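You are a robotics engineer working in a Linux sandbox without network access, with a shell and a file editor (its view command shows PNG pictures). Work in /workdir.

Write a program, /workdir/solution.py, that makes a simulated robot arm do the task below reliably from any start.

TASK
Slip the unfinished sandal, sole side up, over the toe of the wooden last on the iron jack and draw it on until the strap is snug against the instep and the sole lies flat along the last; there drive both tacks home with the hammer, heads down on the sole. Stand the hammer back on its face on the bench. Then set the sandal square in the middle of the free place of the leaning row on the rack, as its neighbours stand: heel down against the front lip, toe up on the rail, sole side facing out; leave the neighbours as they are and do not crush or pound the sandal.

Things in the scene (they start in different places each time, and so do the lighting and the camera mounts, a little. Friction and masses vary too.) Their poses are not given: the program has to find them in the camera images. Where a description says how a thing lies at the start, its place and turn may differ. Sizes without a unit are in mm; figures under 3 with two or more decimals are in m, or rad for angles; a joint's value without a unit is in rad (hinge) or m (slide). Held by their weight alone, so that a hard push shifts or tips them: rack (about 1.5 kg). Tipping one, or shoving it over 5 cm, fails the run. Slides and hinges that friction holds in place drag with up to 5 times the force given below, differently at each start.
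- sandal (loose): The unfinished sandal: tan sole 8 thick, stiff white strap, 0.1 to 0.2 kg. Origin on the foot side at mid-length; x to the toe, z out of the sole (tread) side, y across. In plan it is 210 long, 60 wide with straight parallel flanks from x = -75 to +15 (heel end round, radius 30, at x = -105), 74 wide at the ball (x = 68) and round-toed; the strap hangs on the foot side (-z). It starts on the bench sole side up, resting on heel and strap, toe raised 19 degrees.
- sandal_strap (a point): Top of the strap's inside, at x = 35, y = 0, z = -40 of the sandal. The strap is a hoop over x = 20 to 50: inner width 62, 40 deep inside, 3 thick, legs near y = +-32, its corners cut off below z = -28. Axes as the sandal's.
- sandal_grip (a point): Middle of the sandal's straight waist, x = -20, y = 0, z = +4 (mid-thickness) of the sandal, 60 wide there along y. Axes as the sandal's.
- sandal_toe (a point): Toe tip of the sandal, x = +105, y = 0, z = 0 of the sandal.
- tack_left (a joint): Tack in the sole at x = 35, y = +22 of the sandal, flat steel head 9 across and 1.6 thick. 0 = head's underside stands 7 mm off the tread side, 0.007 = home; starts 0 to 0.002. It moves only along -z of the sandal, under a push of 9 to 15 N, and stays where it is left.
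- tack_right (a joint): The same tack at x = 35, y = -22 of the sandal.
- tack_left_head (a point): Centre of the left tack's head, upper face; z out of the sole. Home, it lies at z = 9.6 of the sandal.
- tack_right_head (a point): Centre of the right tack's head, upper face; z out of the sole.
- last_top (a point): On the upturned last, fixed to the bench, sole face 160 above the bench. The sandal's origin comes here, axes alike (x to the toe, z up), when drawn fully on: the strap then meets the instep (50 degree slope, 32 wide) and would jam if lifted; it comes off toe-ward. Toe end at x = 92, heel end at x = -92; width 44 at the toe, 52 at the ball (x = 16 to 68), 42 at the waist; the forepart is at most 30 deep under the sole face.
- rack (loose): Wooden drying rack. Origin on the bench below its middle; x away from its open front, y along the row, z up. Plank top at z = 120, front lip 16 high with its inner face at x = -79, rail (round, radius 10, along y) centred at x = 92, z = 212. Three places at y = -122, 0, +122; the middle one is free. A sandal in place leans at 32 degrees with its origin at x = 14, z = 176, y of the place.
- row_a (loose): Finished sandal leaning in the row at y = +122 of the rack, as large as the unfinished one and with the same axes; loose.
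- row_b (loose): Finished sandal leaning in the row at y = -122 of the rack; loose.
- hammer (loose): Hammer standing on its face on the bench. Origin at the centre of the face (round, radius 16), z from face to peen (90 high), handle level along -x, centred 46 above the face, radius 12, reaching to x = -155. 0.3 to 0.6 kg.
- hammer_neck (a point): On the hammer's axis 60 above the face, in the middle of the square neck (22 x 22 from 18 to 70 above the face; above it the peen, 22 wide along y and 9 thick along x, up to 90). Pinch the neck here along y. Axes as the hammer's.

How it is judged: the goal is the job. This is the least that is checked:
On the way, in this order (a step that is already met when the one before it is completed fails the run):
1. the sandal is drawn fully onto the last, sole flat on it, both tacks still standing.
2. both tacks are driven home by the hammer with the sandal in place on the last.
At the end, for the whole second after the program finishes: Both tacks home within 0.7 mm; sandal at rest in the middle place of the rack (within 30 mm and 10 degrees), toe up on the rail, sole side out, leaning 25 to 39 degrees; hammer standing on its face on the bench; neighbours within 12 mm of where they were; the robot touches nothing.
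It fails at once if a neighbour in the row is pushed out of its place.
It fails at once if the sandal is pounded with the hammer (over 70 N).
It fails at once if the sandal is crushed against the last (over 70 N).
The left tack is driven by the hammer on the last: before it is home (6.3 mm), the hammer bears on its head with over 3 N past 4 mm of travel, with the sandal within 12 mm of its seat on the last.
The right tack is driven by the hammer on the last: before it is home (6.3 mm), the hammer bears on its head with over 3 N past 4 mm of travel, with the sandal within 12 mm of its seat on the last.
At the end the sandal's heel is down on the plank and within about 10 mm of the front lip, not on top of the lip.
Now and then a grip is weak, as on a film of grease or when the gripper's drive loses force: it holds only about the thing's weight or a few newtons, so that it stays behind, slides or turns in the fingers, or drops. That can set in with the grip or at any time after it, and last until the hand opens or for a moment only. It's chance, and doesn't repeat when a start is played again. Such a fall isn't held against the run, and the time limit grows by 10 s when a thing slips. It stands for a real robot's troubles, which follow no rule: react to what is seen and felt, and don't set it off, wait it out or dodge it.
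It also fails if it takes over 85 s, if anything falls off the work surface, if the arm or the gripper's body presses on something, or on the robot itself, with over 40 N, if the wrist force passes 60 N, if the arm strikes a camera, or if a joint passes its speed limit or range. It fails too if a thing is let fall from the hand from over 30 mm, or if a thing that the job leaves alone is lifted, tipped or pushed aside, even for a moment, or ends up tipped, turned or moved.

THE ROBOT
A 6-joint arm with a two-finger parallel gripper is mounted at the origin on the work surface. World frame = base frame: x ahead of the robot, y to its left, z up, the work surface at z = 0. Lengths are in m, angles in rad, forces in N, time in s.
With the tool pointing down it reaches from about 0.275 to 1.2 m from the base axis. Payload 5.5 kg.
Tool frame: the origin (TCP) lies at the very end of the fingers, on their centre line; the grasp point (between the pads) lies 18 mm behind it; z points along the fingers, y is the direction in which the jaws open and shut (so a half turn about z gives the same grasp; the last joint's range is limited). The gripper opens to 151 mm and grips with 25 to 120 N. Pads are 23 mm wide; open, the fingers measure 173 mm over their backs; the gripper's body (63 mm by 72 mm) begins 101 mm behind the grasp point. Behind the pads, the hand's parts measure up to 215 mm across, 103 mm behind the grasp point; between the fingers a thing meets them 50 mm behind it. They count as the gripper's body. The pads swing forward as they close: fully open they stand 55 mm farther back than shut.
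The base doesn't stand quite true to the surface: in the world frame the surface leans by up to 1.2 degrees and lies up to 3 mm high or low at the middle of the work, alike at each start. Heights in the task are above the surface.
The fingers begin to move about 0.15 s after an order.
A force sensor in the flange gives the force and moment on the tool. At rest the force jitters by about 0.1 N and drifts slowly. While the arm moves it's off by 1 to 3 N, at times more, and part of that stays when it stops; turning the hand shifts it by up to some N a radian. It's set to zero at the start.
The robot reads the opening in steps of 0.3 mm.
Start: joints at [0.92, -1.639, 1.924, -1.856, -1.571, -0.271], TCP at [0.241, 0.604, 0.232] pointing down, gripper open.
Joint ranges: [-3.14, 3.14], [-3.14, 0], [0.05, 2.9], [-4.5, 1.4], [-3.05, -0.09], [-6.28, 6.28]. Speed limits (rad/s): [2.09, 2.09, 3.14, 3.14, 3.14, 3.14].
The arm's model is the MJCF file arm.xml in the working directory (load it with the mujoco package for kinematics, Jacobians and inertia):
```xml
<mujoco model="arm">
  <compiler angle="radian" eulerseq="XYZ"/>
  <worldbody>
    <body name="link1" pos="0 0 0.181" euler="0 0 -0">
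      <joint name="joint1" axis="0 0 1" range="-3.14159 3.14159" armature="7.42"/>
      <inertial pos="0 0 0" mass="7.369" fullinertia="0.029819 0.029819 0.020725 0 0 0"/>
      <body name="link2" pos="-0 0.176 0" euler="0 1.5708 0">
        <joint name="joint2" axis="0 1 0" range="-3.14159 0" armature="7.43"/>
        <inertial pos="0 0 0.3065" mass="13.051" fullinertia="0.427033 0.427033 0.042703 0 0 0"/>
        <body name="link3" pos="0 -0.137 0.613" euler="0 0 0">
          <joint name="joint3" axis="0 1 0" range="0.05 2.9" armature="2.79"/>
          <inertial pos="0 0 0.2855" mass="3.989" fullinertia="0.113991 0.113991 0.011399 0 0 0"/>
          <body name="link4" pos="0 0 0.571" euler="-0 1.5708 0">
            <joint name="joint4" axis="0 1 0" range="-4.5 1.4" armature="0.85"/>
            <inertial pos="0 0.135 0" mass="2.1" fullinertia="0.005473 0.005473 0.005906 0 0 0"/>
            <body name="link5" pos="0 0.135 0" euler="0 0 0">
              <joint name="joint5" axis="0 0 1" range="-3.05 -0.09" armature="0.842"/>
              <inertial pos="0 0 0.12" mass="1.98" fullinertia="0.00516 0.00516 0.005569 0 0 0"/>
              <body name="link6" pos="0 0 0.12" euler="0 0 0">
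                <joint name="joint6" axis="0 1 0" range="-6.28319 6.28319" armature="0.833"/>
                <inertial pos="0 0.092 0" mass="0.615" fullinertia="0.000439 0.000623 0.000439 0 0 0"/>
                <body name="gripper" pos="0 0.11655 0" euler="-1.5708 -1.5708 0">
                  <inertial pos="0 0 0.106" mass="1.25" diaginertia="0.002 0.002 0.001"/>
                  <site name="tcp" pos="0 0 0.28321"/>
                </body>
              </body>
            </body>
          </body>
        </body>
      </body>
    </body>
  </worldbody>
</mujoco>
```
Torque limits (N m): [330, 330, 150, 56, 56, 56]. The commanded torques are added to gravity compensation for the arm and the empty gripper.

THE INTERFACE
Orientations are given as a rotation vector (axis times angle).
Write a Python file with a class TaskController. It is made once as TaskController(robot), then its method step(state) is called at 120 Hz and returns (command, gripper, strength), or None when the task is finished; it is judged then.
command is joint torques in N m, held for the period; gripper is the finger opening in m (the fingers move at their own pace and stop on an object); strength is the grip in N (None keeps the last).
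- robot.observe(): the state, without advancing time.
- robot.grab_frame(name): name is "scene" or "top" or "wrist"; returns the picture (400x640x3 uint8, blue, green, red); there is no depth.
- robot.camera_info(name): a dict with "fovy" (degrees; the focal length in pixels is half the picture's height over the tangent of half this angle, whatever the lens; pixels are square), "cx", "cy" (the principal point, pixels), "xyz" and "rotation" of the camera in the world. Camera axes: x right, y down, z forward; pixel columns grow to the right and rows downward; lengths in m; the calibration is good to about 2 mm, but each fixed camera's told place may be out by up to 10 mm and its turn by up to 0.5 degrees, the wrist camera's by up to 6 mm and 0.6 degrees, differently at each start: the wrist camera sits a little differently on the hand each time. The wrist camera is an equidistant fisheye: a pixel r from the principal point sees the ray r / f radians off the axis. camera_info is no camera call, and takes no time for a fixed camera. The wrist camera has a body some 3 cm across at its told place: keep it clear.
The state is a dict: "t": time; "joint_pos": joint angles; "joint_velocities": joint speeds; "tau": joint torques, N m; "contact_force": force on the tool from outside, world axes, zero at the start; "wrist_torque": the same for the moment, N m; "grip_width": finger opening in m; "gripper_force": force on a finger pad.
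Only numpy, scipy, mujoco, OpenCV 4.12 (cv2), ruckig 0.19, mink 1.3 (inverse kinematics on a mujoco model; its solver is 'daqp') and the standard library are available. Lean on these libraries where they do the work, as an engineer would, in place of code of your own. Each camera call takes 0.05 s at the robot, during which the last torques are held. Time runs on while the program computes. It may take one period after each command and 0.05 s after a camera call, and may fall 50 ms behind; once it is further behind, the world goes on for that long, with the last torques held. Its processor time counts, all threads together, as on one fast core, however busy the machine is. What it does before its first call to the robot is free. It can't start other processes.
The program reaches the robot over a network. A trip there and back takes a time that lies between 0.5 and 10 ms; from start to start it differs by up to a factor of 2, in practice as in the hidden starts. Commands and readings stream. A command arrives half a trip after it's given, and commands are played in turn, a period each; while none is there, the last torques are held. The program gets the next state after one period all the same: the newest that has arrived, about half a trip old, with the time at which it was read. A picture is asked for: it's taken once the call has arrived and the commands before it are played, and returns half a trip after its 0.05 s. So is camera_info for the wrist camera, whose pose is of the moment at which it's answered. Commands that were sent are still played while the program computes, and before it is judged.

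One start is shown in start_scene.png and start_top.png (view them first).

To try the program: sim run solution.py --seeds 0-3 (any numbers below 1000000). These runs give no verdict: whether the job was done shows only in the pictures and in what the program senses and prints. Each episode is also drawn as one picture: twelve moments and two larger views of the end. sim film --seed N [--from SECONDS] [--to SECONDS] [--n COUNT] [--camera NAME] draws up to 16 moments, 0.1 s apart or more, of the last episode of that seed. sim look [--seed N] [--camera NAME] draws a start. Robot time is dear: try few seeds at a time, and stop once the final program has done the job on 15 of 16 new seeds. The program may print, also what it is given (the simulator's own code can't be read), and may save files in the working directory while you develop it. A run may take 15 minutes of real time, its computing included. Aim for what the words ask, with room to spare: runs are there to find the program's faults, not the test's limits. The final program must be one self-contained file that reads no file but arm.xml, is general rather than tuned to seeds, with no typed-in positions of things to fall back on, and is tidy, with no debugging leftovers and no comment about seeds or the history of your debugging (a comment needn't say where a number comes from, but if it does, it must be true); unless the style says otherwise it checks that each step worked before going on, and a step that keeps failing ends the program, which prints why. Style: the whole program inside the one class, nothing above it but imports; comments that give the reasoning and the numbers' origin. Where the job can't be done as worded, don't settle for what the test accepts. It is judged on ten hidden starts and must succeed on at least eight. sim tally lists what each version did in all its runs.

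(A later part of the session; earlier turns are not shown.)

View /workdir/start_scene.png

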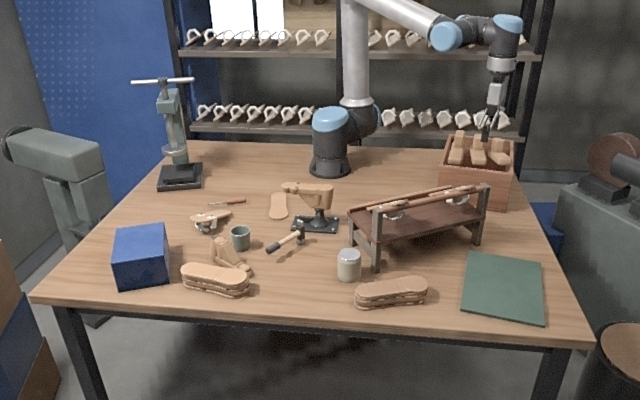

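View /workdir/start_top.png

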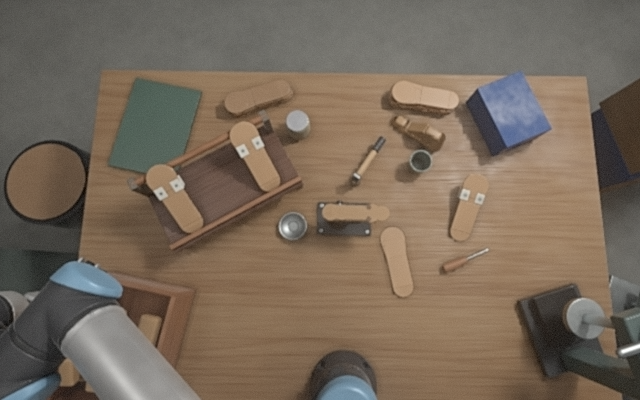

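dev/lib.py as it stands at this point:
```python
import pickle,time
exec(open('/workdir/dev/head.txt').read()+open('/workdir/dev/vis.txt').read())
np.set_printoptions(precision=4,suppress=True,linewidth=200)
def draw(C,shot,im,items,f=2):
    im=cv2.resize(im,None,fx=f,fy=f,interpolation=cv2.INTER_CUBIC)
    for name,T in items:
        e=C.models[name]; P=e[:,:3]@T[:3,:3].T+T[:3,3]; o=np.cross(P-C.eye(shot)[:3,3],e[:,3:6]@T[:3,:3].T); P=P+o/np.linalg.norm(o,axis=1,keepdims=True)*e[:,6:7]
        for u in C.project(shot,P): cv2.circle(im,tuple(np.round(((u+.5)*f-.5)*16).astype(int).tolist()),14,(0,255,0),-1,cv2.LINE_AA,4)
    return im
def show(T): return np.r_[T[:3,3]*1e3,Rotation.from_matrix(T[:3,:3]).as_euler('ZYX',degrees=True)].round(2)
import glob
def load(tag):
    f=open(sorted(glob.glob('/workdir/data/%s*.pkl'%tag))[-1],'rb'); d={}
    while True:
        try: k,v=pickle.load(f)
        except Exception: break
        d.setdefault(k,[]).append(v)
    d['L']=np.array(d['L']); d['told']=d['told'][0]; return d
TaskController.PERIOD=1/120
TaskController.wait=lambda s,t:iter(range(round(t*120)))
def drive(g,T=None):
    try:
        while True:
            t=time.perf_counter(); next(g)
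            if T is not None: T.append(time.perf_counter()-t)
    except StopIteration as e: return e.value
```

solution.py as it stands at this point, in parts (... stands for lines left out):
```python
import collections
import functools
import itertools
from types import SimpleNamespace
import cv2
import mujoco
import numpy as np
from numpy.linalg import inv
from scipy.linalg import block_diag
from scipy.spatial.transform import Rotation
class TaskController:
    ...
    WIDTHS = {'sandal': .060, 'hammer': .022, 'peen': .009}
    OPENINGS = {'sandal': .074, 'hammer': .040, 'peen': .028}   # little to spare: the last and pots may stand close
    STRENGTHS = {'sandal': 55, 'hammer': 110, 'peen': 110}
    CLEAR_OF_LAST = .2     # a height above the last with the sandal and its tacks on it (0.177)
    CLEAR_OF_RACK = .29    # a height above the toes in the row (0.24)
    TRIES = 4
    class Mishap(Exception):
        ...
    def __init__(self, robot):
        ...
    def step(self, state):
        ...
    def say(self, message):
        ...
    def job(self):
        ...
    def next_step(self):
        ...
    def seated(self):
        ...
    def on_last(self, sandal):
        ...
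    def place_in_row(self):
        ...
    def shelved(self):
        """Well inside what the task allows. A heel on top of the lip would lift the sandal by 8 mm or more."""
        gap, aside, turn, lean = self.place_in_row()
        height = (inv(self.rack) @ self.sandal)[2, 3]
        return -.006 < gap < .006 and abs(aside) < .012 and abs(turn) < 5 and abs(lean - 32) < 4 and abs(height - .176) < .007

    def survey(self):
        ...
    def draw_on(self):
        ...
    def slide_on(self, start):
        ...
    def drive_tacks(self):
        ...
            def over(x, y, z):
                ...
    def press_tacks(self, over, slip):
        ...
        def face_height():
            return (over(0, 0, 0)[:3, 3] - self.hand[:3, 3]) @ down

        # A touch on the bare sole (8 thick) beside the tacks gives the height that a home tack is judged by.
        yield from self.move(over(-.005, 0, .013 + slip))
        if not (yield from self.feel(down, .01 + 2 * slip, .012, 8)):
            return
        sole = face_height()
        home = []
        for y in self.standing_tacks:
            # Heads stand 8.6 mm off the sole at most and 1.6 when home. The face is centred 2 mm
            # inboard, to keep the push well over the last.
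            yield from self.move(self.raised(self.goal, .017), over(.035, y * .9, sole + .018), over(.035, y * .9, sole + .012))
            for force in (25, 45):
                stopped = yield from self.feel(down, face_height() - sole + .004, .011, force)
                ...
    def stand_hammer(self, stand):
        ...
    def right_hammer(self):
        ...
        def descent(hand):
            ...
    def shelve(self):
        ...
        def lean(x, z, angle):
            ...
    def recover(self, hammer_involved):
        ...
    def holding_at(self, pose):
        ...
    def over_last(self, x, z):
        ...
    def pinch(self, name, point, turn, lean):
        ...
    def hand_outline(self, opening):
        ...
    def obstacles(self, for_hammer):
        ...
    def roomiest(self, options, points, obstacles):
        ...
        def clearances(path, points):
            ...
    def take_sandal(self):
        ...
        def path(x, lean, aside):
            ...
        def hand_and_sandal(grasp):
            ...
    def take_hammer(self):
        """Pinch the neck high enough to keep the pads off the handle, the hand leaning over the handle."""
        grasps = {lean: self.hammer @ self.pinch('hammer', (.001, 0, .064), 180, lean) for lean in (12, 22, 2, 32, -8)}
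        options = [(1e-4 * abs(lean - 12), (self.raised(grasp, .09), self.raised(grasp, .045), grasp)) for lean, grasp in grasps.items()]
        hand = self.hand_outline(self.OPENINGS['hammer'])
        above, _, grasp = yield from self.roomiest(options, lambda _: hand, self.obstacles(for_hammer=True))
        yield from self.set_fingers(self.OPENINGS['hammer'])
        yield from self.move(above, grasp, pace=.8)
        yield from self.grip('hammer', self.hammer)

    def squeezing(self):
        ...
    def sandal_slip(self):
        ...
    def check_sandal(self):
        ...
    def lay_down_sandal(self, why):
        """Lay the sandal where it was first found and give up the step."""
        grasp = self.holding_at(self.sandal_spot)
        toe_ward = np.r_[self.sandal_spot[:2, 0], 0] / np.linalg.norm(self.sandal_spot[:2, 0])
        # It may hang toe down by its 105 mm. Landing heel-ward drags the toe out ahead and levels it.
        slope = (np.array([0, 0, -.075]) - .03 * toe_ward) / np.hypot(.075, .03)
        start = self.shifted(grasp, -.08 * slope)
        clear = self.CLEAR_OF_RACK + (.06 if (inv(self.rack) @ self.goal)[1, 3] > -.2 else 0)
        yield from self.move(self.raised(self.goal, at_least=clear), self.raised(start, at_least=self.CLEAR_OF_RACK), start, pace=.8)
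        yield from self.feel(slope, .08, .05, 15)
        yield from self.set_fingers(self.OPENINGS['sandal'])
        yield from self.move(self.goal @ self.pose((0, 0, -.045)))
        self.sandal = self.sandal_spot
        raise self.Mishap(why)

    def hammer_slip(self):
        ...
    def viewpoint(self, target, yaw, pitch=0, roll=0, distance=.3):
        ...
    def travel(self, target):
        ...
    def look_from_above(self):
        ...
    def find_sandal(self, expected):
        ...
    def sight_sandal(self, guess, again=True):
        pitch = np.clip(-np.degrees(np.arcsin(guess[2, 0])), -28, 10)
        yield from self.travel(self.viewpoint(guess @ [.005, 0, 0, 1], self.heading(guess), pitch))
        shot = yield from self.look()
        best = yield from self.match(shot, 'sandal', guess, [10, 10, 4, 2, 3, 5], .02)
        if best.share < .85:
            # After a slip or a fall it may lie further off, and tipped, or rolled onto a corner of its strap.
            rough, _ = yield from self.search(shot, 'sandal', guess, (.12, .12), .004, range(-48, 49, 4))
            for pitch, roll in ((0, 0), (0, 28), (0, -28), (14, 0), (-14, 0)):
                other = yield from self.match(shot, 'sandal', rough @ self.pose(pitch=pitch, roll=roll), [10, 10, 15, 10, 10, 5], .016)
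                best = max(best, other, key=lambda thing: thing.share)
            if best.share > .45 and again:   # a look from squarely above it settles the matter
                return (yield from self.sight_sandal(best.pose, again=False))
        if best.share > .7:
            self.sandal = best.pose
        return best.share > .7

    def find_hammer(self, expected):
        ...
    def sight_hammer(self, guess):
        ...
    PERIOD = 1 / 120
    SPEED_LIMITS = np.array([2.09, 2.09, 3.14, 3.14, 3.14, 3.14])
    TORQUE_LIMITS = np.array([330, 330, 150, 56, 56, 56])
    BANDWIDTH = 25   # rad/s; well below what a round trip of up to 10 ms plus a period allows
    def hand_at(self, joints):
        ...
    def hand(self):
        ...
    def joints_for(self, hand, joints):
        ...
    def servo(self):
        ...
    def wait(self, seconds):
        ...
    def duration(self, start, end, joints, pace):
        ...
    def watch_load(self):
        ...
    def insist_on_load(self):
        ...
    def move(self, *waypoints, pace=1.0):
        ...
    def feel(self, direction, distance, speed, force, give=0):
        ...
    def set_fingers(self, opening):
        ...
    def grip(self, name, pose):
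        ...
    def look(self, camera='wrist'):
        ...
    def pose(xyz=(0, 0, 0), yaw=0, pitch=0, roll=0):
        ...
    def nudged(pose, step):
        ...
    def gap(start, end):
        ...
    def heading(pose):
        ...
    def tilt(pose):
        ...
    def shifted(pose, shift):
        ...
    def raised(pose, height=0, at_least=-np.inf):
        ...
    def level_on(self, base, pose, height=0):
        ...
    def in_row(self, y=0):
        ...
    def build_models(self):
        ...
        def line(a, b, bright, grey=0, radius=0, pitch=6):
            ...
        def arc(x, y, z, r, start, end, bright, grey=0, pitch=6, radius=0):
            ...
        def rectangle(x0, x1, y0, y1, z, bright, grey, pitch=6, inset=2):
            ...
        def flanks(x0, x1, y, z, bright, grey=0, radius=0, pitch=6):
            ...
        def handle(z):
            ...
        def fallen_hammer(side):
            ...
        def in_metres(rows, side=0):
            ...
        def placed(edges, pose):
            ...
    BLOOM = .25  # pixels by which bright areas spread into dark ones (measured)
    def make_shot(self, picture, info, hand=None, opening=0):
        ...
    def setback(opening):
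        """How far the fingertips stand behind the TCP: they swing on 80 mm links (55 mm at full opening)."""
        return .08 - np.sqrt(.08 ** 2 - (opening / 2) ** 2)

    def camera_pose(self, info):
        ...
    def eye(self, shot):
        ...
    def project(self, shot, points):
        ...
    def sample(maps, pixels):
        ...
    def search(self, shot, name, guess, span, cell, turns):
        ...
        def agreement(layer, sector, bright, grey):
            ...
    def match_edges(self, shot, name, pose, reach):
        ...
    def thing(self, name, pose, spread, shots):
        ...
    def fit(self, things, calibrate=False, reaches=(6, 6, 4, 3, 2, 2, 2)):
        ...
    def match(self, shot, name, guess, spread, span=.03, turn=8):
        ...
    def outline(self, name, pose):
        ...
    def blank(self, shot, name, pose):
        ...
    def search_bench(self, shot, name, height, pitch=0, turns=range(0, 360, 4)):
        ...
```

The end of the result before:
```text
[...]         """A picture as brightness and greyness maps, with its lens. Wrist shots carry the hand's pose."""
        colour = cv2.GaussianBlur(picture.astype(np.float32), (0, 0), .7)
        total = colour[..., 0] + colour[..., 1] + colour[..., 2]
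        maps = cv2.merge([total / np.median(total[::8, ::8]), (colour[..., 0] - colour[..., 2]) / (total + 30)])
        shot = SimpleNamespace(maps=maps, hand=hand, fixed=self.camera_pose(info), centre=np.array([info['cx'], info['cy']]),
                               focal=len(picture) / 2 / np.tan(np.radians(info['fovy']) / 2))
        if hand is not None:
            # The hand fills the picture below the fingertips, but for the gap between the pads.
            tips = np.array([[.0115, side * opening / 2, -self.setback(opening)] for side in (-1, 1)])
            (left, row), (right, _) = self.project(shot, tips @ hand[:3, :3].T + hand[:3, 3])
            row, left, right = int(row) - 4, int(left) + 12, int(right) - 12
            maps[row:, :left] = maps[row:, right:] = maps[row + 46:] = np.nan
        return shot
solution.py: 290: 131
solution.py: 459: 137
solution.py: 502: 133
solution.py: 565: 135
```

```bash
cd /workdir && sed -n 272,330p solution.py; cat dev/build.py
```

```text
            yield from self.move(self.raised(self.holding_at(stand), .005 + slip))
        height = self.goal[2, 3] - self.holding_at(stand)[2, 3]
        # 10 N is above the hammer's weight, and pivots it back in the pads if its handle has sunk.
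        yield from self.feel(-self.bench[:3, 2], height + .005 + min(slip, .015), .012 if slip < .01 else .025, 10)
        yield from self.set_fingers(self.OPENINGS['hammer'])
        yield from self.move(self.raised(self.goal, .1))

    def right_hammer(self):
        """Stand up a hammer that has fallen on its side.

        The peen is pinched across its thickness with the hand about 45 degrees over; a quarter turn
        about the handle leaves the hammer upright and the hand as far over the other way.
        """
        def descent(hand):
            return self.raised(hand, at_least=self.CLEAR_OF_RACK), self.raised(hand, .05), hand

        # Only 3 mm of finger past the peen's middle, as that is but 13 mm above the bench.
        turn = -90 * np.sign(self.hammer[2, 1])
        options = [(1e-3 * (lean - 45), descent(self.hammer @ self.pose((0, 0, .082), turn, -lean, 180) @ self.pose((0, 0, .003))))
                   for lean in (45, 55, 65)]
        hand, obstacles = self.hand_outline(self.OPENINGS['peen']), self.obstacles(for_hammer=True)
        down = yield from self.roomiest(options, lambda _: hand, obstacles)
        pinch = inv(self.hammer) @ down[-1]
        with_hammer = np.vstack([hand, self.outline('hammer', inv(pinch))])
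        options = [(1e-4 * abs(yaw), descent(self.hammer_spot @ self.pose(yaw=yaw) @ pinch)) for yaw in (0, 20, -20, 40, -40)]
        above, _, place = yield from self.roomiest(options, lambda _: with_hammer, obstacles)
        self.opening = self.OPENINGS['peen']
        yield from self.move(self.raised(self.goal, at_least=self.CLEAR_OF_RACK), down[0], self.raised(down[-1], .012))
        yield from self.feel(np.array([0, 0, -1]), .012, .02, 6)
        yield from self.grip('peen', self.hammer)
        yield from self.move(down[0], above, self.raised(place, .012), pace=.75)
        yield from self.feel(-self.bench[:3, 2], .024, .015, 10)
        yield from self.set_fingers(self.OPENINGS['peen'])
        yield from self.move(self.raised(self.goal, .05), above)
        yield from self.find_hammer(place @ inv(pinch))

    def shelve(self):
        """Draw the sandal off the last and lean it in the free place."""
        on_last = self.on_last(self.sandal)
        start = (inv(self.last) @ self.sandal)[0, 3]
        yield from self.take_sandal()
        if on_last:
            # It would jam on the instep if lifted at once, so it rises as it starts toe-ward.
            yield from self.move(self.over_last(start + .006, .002), self.over_last(start + .014, .004))
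            caught = yield from self.feel(self.last[:3, 0], .076 - start, .06, 15, give=.004)
            slide, turn = yield from self.check_sandal()
            if caught or slide > .006 or turn > 8 or not self.squeezing():
                yield from self.slide_on((inv(self.last) @ self.hand @ self.held)[0, 3])
                raise self.Mishap('the sandal did not come off the last in a firm grip')

        def lean(x, z, angle):
            """The hand when the heel is x, z from its place on the plank at the lip."""
            return self.holding_at(self.rack @ self.pose((x - .075, 0, z + .12), pitch=-angle) @ self.pose((.105, 0, 0)))

        # It comes in from the front: straight from above, the strap would land on the rail.
        front = lean(-.07, .13, 26)
        yield from self.move(self.raised(self.goal, at_least=front[2, 3]), front, lean(-.022, .062, 35), pace=.8)
        yield from self.check_sandal()
        # 3 degrees steeper than the row, so that the heel is down before the toe meets the rail.
import re
s=''.join(open('/workdir/dev/%s.txt'%n).read()+e for n,e in (('head',''),('job',''),('mot','\n'),('vis','')))
s=re.sub(r"^ *self\.note\(.*\n","",s,flags=re.M)
s=re.sub(r"(landed|snug) = yield from","yield from",s)
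open('/workdir/solution.py','w').write(s.rstrip()+'\n')
```

```bash
cd /workdir && python3 - <<'E'
def rep(f,a,b):
    s=open(f).read(); assert s.count(a)==1,(f,a,s.count(a)); open(f,'w').write(s.replace(a,b))
import glob
def anyrep(a,b):
    for f in ('dev/head.txt','dev/job.txt','dev/mot.txt','dev/vis.txt'):
        if a in open(f).read(): rep(f,a,b); return
    raise SystemExit('missing '+a)
anyrep("""        options = [(1e-3 * (lean - 45), descent(self.hammer @ self.pose((0, 0, .082), turn, -lean, 180) @ self.pose((0, 0, .003))))
                   for lean in (45, 55, 65)]
""","""        grasps = {lean: self.pose((0, 0, .082), turn, -lean, 180) @ self.pose((0, 0, .003)) for lean in (45, 55, 65)}
        options = [(1e-3 * (lean - 45), descent(self.hammer @ grasp)) for lean, grasp in grasps.items()]
""")
anyrep("""        options = [(1e-4 * abs(lean - 12), (self.raised(grasp, .09), self.raised(grasp, .045), grasp)) for lean, grasp in grasps.items()]
""","""        options = [(1e-4 * abs(lean - 12), (self.raised(grasp, .09), self.raised(grasp, .045), grasp))
                   for lean, grasp in grasps.items()]
""")
anyrep("""        yield from self.move(self.raised(self.goal, at_least=clear), self.raised(start, at_least=self.CLEAR_OF_RACK), start, pace=.8)
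""","""        yield from self.move(self.raised(self.goal, at_least=clear), self.raised(start, at_least=self.CLEAR_OF_RACK),
                             start, pace=.8)
""")
anyrep("""                other = yield from self.match(shot, 'sandal', rough @ self.pose(pitch=pitch, roll=roll), [10, 10, 15, 10, 10, 5], .016)
""","""                tipped = rough @ self.pose(pitch=pitch, roll=roll)
                other = yield from self.match(shot, 'sandal', tipped, [10, 10, 15, 10, 10, 5], .016)
""")
anyrep('''"""How far the fingertips stand behind the TCP: they swing on 80 mm links (55 mm at full opening)."""''',
 '''"""How far the fingertips stand behind the TCP. An arc of 80 mm radius gives the stated 55 mm at full opening."""''')
anyrep('''"""Well inside what the task allows. A heel on top of the lip would lift the sandal by 8 mm or more."""''',
 '''"""Well inside what the task allows. The height tells a heel on the plank from one on the 16 mm lip."""''')
anyrep("""            for force in (25, 45):
""","""            # 25 N is well above what moves a tack, so a stop within 0.3 mm of a home head's height is home.
            # A stop higher up gets one harder push, still short of the wrist's 60 N.
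            for force in (25, 45):
""")
E
python3 dev/build.py; awk 'length>130{print FNR": "length}' solution.py; python3 -m pyflakes solution.py 2>&1 | head; time sim run solution.py --seeds 200-203
```

```text
seed 200: ran (55.26 s)
  peaks (forces smoothed over 0.04 s; joint_speed as a share of its limit): {'wrist_N': 19.82, 'joint_speed': 0.69}
  printed:
    54.0 s: done: tacks home, hammer standing, sandal 0.3 mm and 0.1 deg off the middle, leaning 31.9 deg, heel -1.5 mm from the lip
seed 201: ran (63.11 s)
  peaks (forces smoothed over 0.04 s; joint_speed as a share of its limit): {'wrist_N': 20.26, 'joint_speed': 0.7}
  printed:
    33.6 s: the hammer slipped or a tack did not stop at home; gripping afresh
    61.8 s: done: tacks home, hammer standing, sandal -0.9 mm and 0.4 deg off the middle, leaning 31.6 deg, heel -4.6 mm from the lip
seed 202: ran (53.24 s)
  peaks (forces smoothed over 0.04 s; joint_speed as a share of its limit): {'wrist_N': 17.71, 'joint_speed': 0.7}
  printed:
    51.9 s: done: tacks home, hammer standing, sandal -0.0 mm and 0.2 deg off the middle, leaning 31.3 deg, heel -1.9 mm from the lip
seed 203: ran (54.58 s)
  peaks (forces smoothed over 0.04 s; joint_speed as a share of its limit): {'wrist_N': 19.78, 'joint_speed': 0.69}
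  printed:
    53.3 s: done: tacks home, hammer standing, sandal 0.5 mm and 0.0 deg off the middle, leaning 31.3 deg, heel 0.3 mm from the lip
seed 200 drawn, picture: /workdir/pics/film_44_200.png
seed 201 drawn, picture: /workdir/pics/film_44_201.png
seed 202 drawn, picture: /workdir/pics/film_44_202.png
seed 203 drawn, picture: /workdir/pics/film_44_203.png
4 run

real	1m30.738s
user	0m0.028s
sys	0m0.000s
```

View /workdir/pics/film_44_201.png

View /workdir/pics/film_44_200.png

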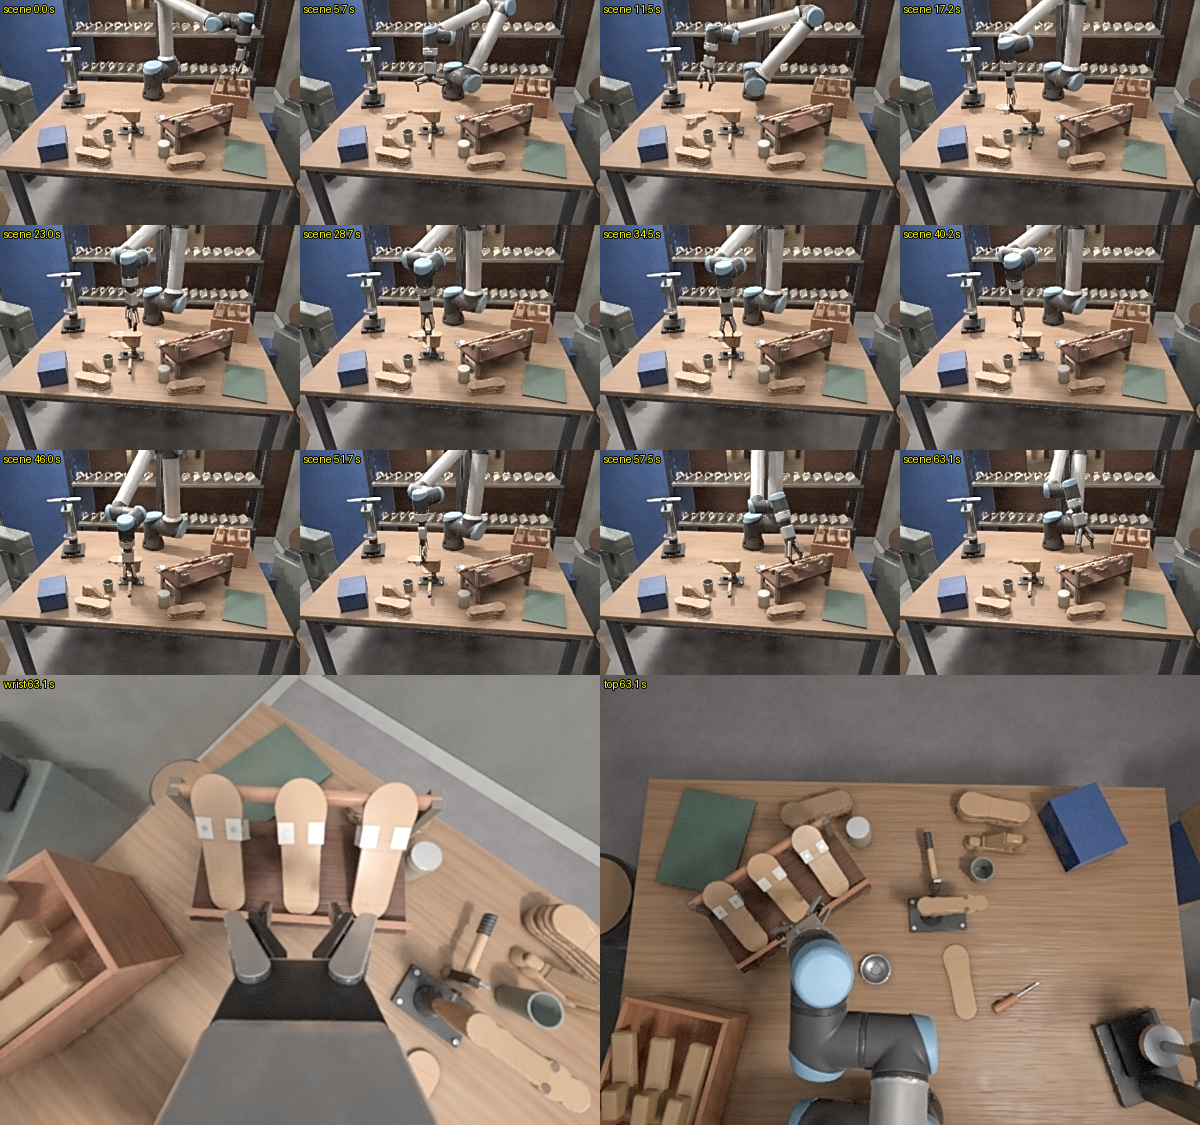

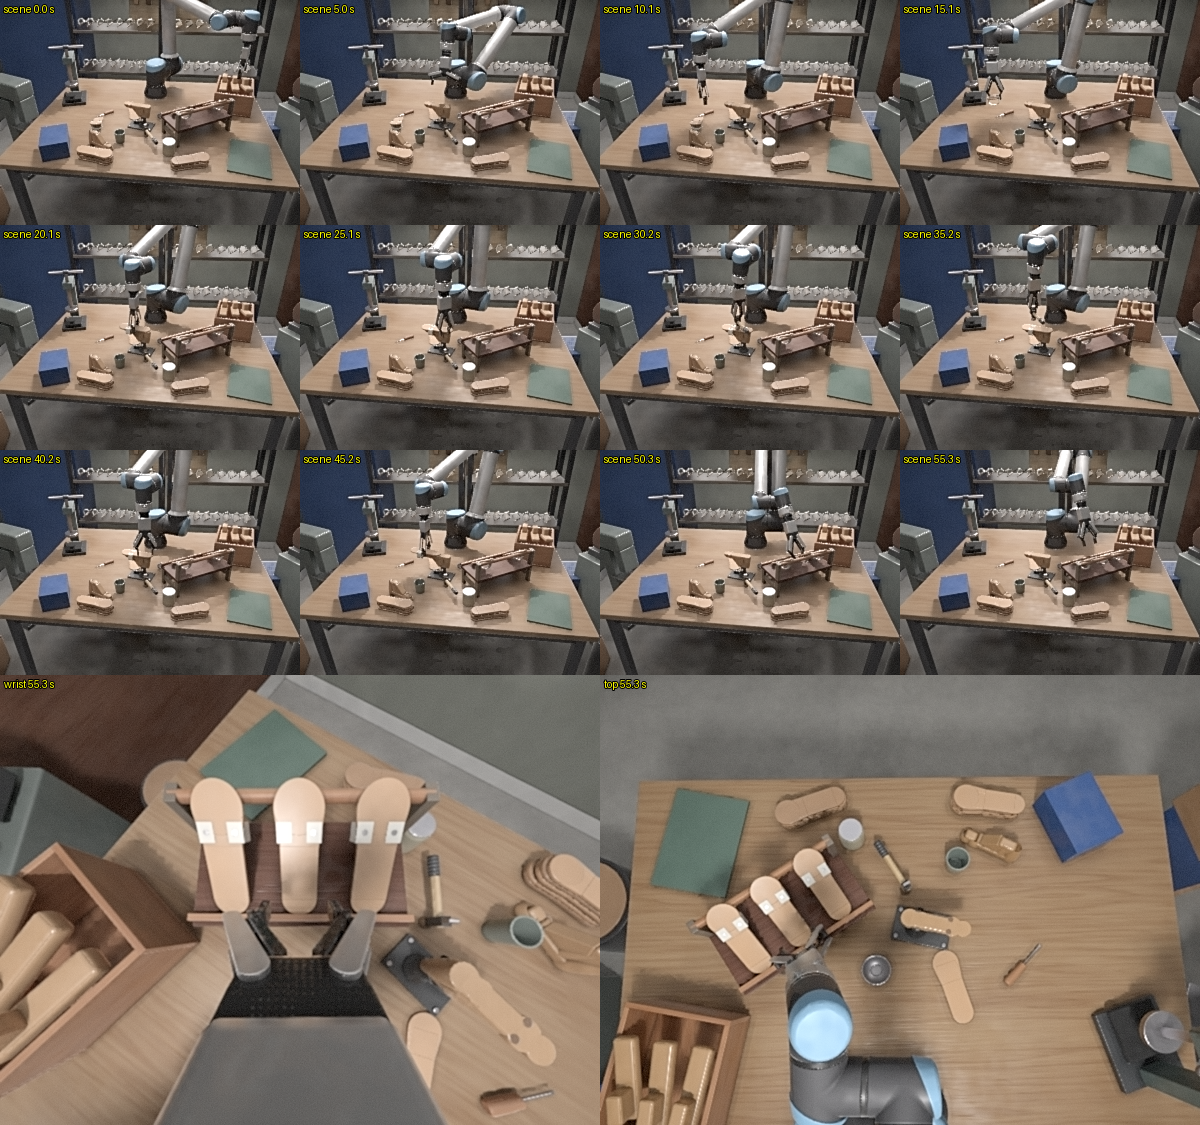

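```bash
cd /workdir && ls -t data/*.txt | head -40 | while read f; do echo "$f: $(grep -iE 'shelv|heel|done|in rack' $f | tail -2 | tr '\n' '|' | cut -c1-220)"; done; ls -t data/*.pkl | head -20; cat dev/replay.py | head -50; cat dev/wrap.txt
```

```text
data/k2_00992.txt: 55.2 w74.0 g0 shelved? [-216.1 -298.2 160.8 -125.5 0.7 -0.5] [-0.155  -0.2128  0.162   1.    ]|66.8 w74.0 g0 shelved? [13.6 0.2 177.0 0.2 -31.7 -0.3] [-7.570e-02 -2.000e-04  1.218e-01  1.000e+00]|
data/k1_27337.txt: 47.4 w74.0 g0 shelved? [-216.0 -309.2 161.6 -123.1 0.4 0.9] [-0.1587 -0.2213  0.1624  1.    ]|59.1 w74.0 g0 shelved? [13.1 -0.1 178.3 0.1 -32.0 0.2] [-7.600e-02 -2.000e-04  1.227e-01  1.000e+00]|
data/j3_47133.txt: 
data/j2_27337.txt: 
data/j1_91713.txt: 73.4 w74.0 g0 shelved? [-289.0 -287.5 160.1 -148.3 0.4 -0.4] [-0.1997 -0.2323  0.1608  1.    ]|85.5 w74.0 g0 shelved? [12.9 -0.5 177.7 0.3 -31.9 0.2] [-7.630e-02 -9.000e-04  1.223e-01  1.000e+00]|
data/i4_91713.txt: 
data/i3_00992.txt: 40.0 w74.0 g0 shelved? [-216.1 -298.2 160.9 -125.8 0.7 -0.4] [-0.1547 -0.213   0.1622  1.    ]|
data/i2_47133.txt: 
data/i1_15761.txt: 49.0 w74.0 g0 shelved? [-202.1 -400.3 159.8 -109.3 1.5 -0.1] [-0.1674 -0.3012  0.1625  1.    ]|60.4 w74.0 g0 shelved? [13.3 -0.1 177.0 0.1 -31.8 0.0] [-7.590e-02 -2.000e-04  1.216e-01  1.000e+00]|
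data/h4_15761.txt: 
data/h3_00992.txt: 58.0 w74.0 g0 shelved? [13.7 0.3 176.9 -0.1 -31.7 -0.2] [-7.560e-02  4.000e-04  1.217e-01  1.000e+00]|66.5 w74.0 g0 shelved? [13.8 0.2 177.0 -0.1 -31.7 -0.1] [-7.560e-02  4.000e-04  1.219e-01  1.000e+00]|
data/h2_47133.txt: 62.8 w74.0 g0 shelved? [-452.4 -564.1 35.1 -46.4 -18.3 0.5] [-0.5212 -0.4919  0.0021  1.    ]|74.2 w74.0 g0 shelved? [12.7 -0.1 178.6 0.2 -31.7 0.5] [-7.660e-02 -4.000e-04  1.234e-01  1.000e+00]|
data/h1_15761.txt: 61.4 w74.0 g0 shelved? [-201.9 -400.4 159.3 -109.0 1.7 -0.2] [-0.1677 -0.3011  0.1624  1.    ]|72.7 w74.0 g0 shelved? [13.3 -0.1 177.0 0.1 -31.8 0.0] [-7.590e-02 -3.000e-04  1.216e-01  1.000e+00]|
data/g_00992.txt: 40.0 w74.0 g0 shelved? [-216.1 -298.2 160.9 -125.7 0.6 -0.4] [-0.1548 -0.213   0.162   1.    ]|51.6 w74.0 g0 shelved? [13.8 0.3 176.9 -0.1 -31.6 -0.0] [-7.570e-02  5.000e-04  1.219e-01  1.000e+00]|
data/g_47133.txt: 40.0 w74.0 g0 shelved? [-290.6 -313.6 161.4 -138.4 0.7 0.7] [-0.2121 -0.244   0.1627  1.    ]|51.9 w74.0 g0 shelved? [12.7 -0.3 178.3 0.3 -31.7 0.5] [-7.670e-02 -8.000e-04  1.232e-01  1.000e+00]|
data/g_52451.txt: 52.2 w74.0 g0 shelved? [-224.5 -382.6 161.0 -119.0 0.3 -0.2] [-0.1736 -0.2908  0.1616  1.    ]|63.8 w74.0 g0 shelved? [12.9 0.1 177.9 0.3 -31.6 0.2] [-7.660e-02 -4.000e-04  1.229e-01  1.000e+00]|
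data/g_27337.txt: 45.0 w74.0 g0 shelved? [-215.9 -309.2 161.6 -123.2 0.4 0.5] [-0.1584 -0.2214  0.1623  1.    ]|56.6 w74.0 g0 shelved? [13.1 0.1 178.3 0.1 -32.0 0.2] [-0.0759 -0.      0.1227  1.    ]|
data/g_15761.txt: 39.1 w74.0 g0 shelved? [-201.0 -401.1 159.7 -108.9 1.6 0.1] [-0.1669 -0.3018  0.1626  1.    ]|50.5 w74.0 g0 shelved? [13.6 -0.2 176.7 0.2 -31.6 -0.1] [-7.570e-02 -5.000e-04  1.216e-01  1.000e+00]|
data/g_91713.txt: 41.1 w74.0 g0 shelved? [-289.0 -287.4 160.1 -148.2 0.2 -0.4] [-0.1997 -0.2321  0.1605  1.    ]|53.2 w74.0 g0 shelved? [12.9 -0.5 177.7 0.2 -31.7 0.1] [-7.640e-02 -9.000e-04  1.225e-01  1.000e+00]|
data/f_24799.txt: 53.0 w74.0 g0 shelved? [-348.2 -375.5 160.2 -113.8 0.5 0.5] [-0.3059 -0.2794  0.161   1.    ]|64.5 w74.0 g0 shelved? [14.1 -0.2 179.0 0.2 -31.9 1.1] [-7.500e-02 -5.000e-04  1.235e-01  1.000e+00]|
data/f_97942.txt: 39.0 w74.0 g0 shelved? [-209.9 -315.0 159.8 -136.0 1.0 0.2] [-0.1344 -0.2421  0.1617  1.    ]|50.9 w74.0 g0 shelved? [13.7 -0.3 177.7 0.2 -31.7 0.6] [-7.560e-02 -6.000e-04  1.225e-01  1.000e+00]|
data/f_37281.txt: 38.8 w74.0 g0 shelved? [-203.6 -459.6 152.4 -136.2 0.8 -0.1] [-0.1278 -0.387   0.1539  1.    ]|50.9 w74.0 g0 shelved? [11.5 -0.2 172.1 0.2 -31.9 0.1] [-7.770e-02 -5.000e-04  1.166e-01  1.000e+00]|
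data/f_95178.txt: 38.3 w74.0 g0 shelved? [-250.7 -328.8 160.2 -117.1 0.9 1.2] [-0.2029 -0.2353  0.1618  1.    ]|49.6 w74.0 g0 shelved? [13.5 -0.3 179.0 0.4 -31.5 1.2] [-0.0761 -0.001   0.1241  1.    ]|
data/e_16756.txt: 55.8 w74.0 g0 shelved? [-171.1 -432.6 159.4 -137.4 0.4 -1.3] [-0.0938 -0.3615  0.1602  1.    ]|67.6 w74.0 g0 shelved? [14.6 0.5 178.9 -0.3 -31.9 0.2] [-0.0745  0.0011  0.1234  1.    ]|
data/e_37281.txt: 
data/e_97942.txt: 
data/e_95178.txt: 
data/d_46693.txt: 47.5 w79.9 g0 in rack [13.4 1.2 177.4 -0.0 -31.7 1.5]|
data/d_37827.txt: 46.8 w79.9 g0 in rack [14.2 1.2 175.5 -0.3 -30.4 1.4]|
data/d_59285.txt: 47.6 w79.9 g0 in rack [14.6 0.8 176.7 -0.3 -31.4 0.6]|
data/d_16756.txt: 
data/k2_00992.pkl
data/k1_27337.pkl
data/j3_47133.pkl
data/j2_27337.pkl
data/j1_91713.pkl
data/i4_91713.pkl
data/i3_00992.pkl
data/i2_47133.pkl
data/i1_15761.pkl
data/h4_15761.pkl
data/h3_00992.pkl
data/h2_47133.pkl
data/h1_15761.pkl
data/g_00992.pkl
data/g_47133.pkl
data/g_52451.pkl
data/g_27337.pkl
data/g_15761.pkl
data/g_91713.pkl
data/f_24799.pkl
exec(open('dev/lib.py').read()); import sys,os
C=TaskController(); C.models=C.build_models()
for f in sorted(sum([glob.glob('data/%s*.pkl'%a) for a in sys.argv[1:]],[])):
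    tag=os.path.basename(f)[:-4]; d=load(tag)
    cal=[x for x in d.get('F',[]) if len(x)==2]
    if not cal: continue
    cal=cal[0]; C.told_mount=d['told']; C.mount=cal[0][4]; W=[C.make_shot(*s[1:]) for s in d['S']]
    th=[C.thing(x[0],x[1],[20,20,8,1.5,1.5,10],[W[k] for k in x[2]]) for x in cal]
    for t in th:
        for s in t.shots: s.own_fit=t.pose
    C.fit(th,True,(3,3,2,2,2,2)); L=th[0].pose
    print(tag,'last',show(L),L[:3,2],'q %.2f %.2f'%(th[0].share,th[1].share),'bench sandal',show(inv(L)@th[1].pose)[2:])
    seen=set()
    for F in d['F'][d['F'].index(cal) if 0 else 0:]:
        x=F[0]
        if len(F)==1 and x[0].endswith('sandal') and x[2][0]>5 and x[2][0] not in seen:
            k=x[2][0]; seen.add(k); held=d['S'][k][4]<.065
            g=th[1].pose if k==6 else x[1]
            if k==6: g=W[6].hand@inv(C.raised(W[6].hand,-.022))@g; g=C.nudged(g,np.r_[.003*g[:2,0],0,0,0,0])
            t=C.thing('sandal',g,[8,2,5,2,5,1.5] if held else [10,10,4,2,3,5],[W[k]]); C.fit([t])
            if k==6: print('   lift',show(inv(g)@t.pose),'%.2f'%t.share)
            elif not held: print('   rest',k,show(inv(L)@t.pose)[2:],'%.2f'%t.share)

import pickle, time, os
Base = TaskController
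class TaskController(Base):
    def __init__(s, robot):
        s.L=[]; s.nS=0
        super().__init__(robot)
        s.tag='%s_%05d'%(TAG,s.cameras['top']['xyz'][0]*1e7%1e5); print('tag',s.tag)
        s.out=open('/workdir/data/%s.pkl'%s.tag,'wb',0); s.txt=open('/workdir/data/%s.txt'%s.tag,'w',1)
        s.put('told',s.told_mount)
    def put(s,k,v): s.out.write(pickle.dumps((k,v)))
    def make_shot(s,picture,info,hand=None,opening=0):
        sh=super().make_shot(picture,info,hand,opening); sh.k=s.nS; s.nS+=1; s.put('S',(s.state['t'],picture,info,hand,opening)); return sh
    def fit(s,things,*a,**k):
        super().fit(things,*a,**k); s.put('F',[(t.name,t.pose,[x.k for x in t.shots],t.share,s.mount) for t in things])
    def note(s,*a):
        def f(x):
            if isinstance(x,SimpleNamespace): return '%s %s q=%.2f #%d'%(x.name,f(x.pose),x.share,x.shots[-1].k if x.shots else -1)
            if isinstance(x,np.ndarray) and x.shape==(4,4): return '['+' '.join('%.1f'%v for v in np.r_[x[:3,3]*1e3,Rotation.from_matrix(x[:3,:3]).as_euler('ZYX',degrees=True)])+']'
            if isinstance(x,(float,np.floating)): return '%.4g'%x
            return str(x)
        s.txt.write('%.1f w%.1f g%.0f '%(s.state['t'],s.state['grip_width']*1e3,s.state['gripper_force'])+' '.join(map(f,a))+'\n')
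    def step(s,st):
        try: r=super().step(st)
        except Exception:
            import traceback; print(traceback.format_exc()); r=None
        s.put('L',np.r_[st['t'],st['joint_pos'],s.goal[:3,3],st['contact_force'],st['wrist_torque'],st['grip_width'],st['gripper_force'],s.opening])
        if st['t']>LIMIT: return None
        return r
```

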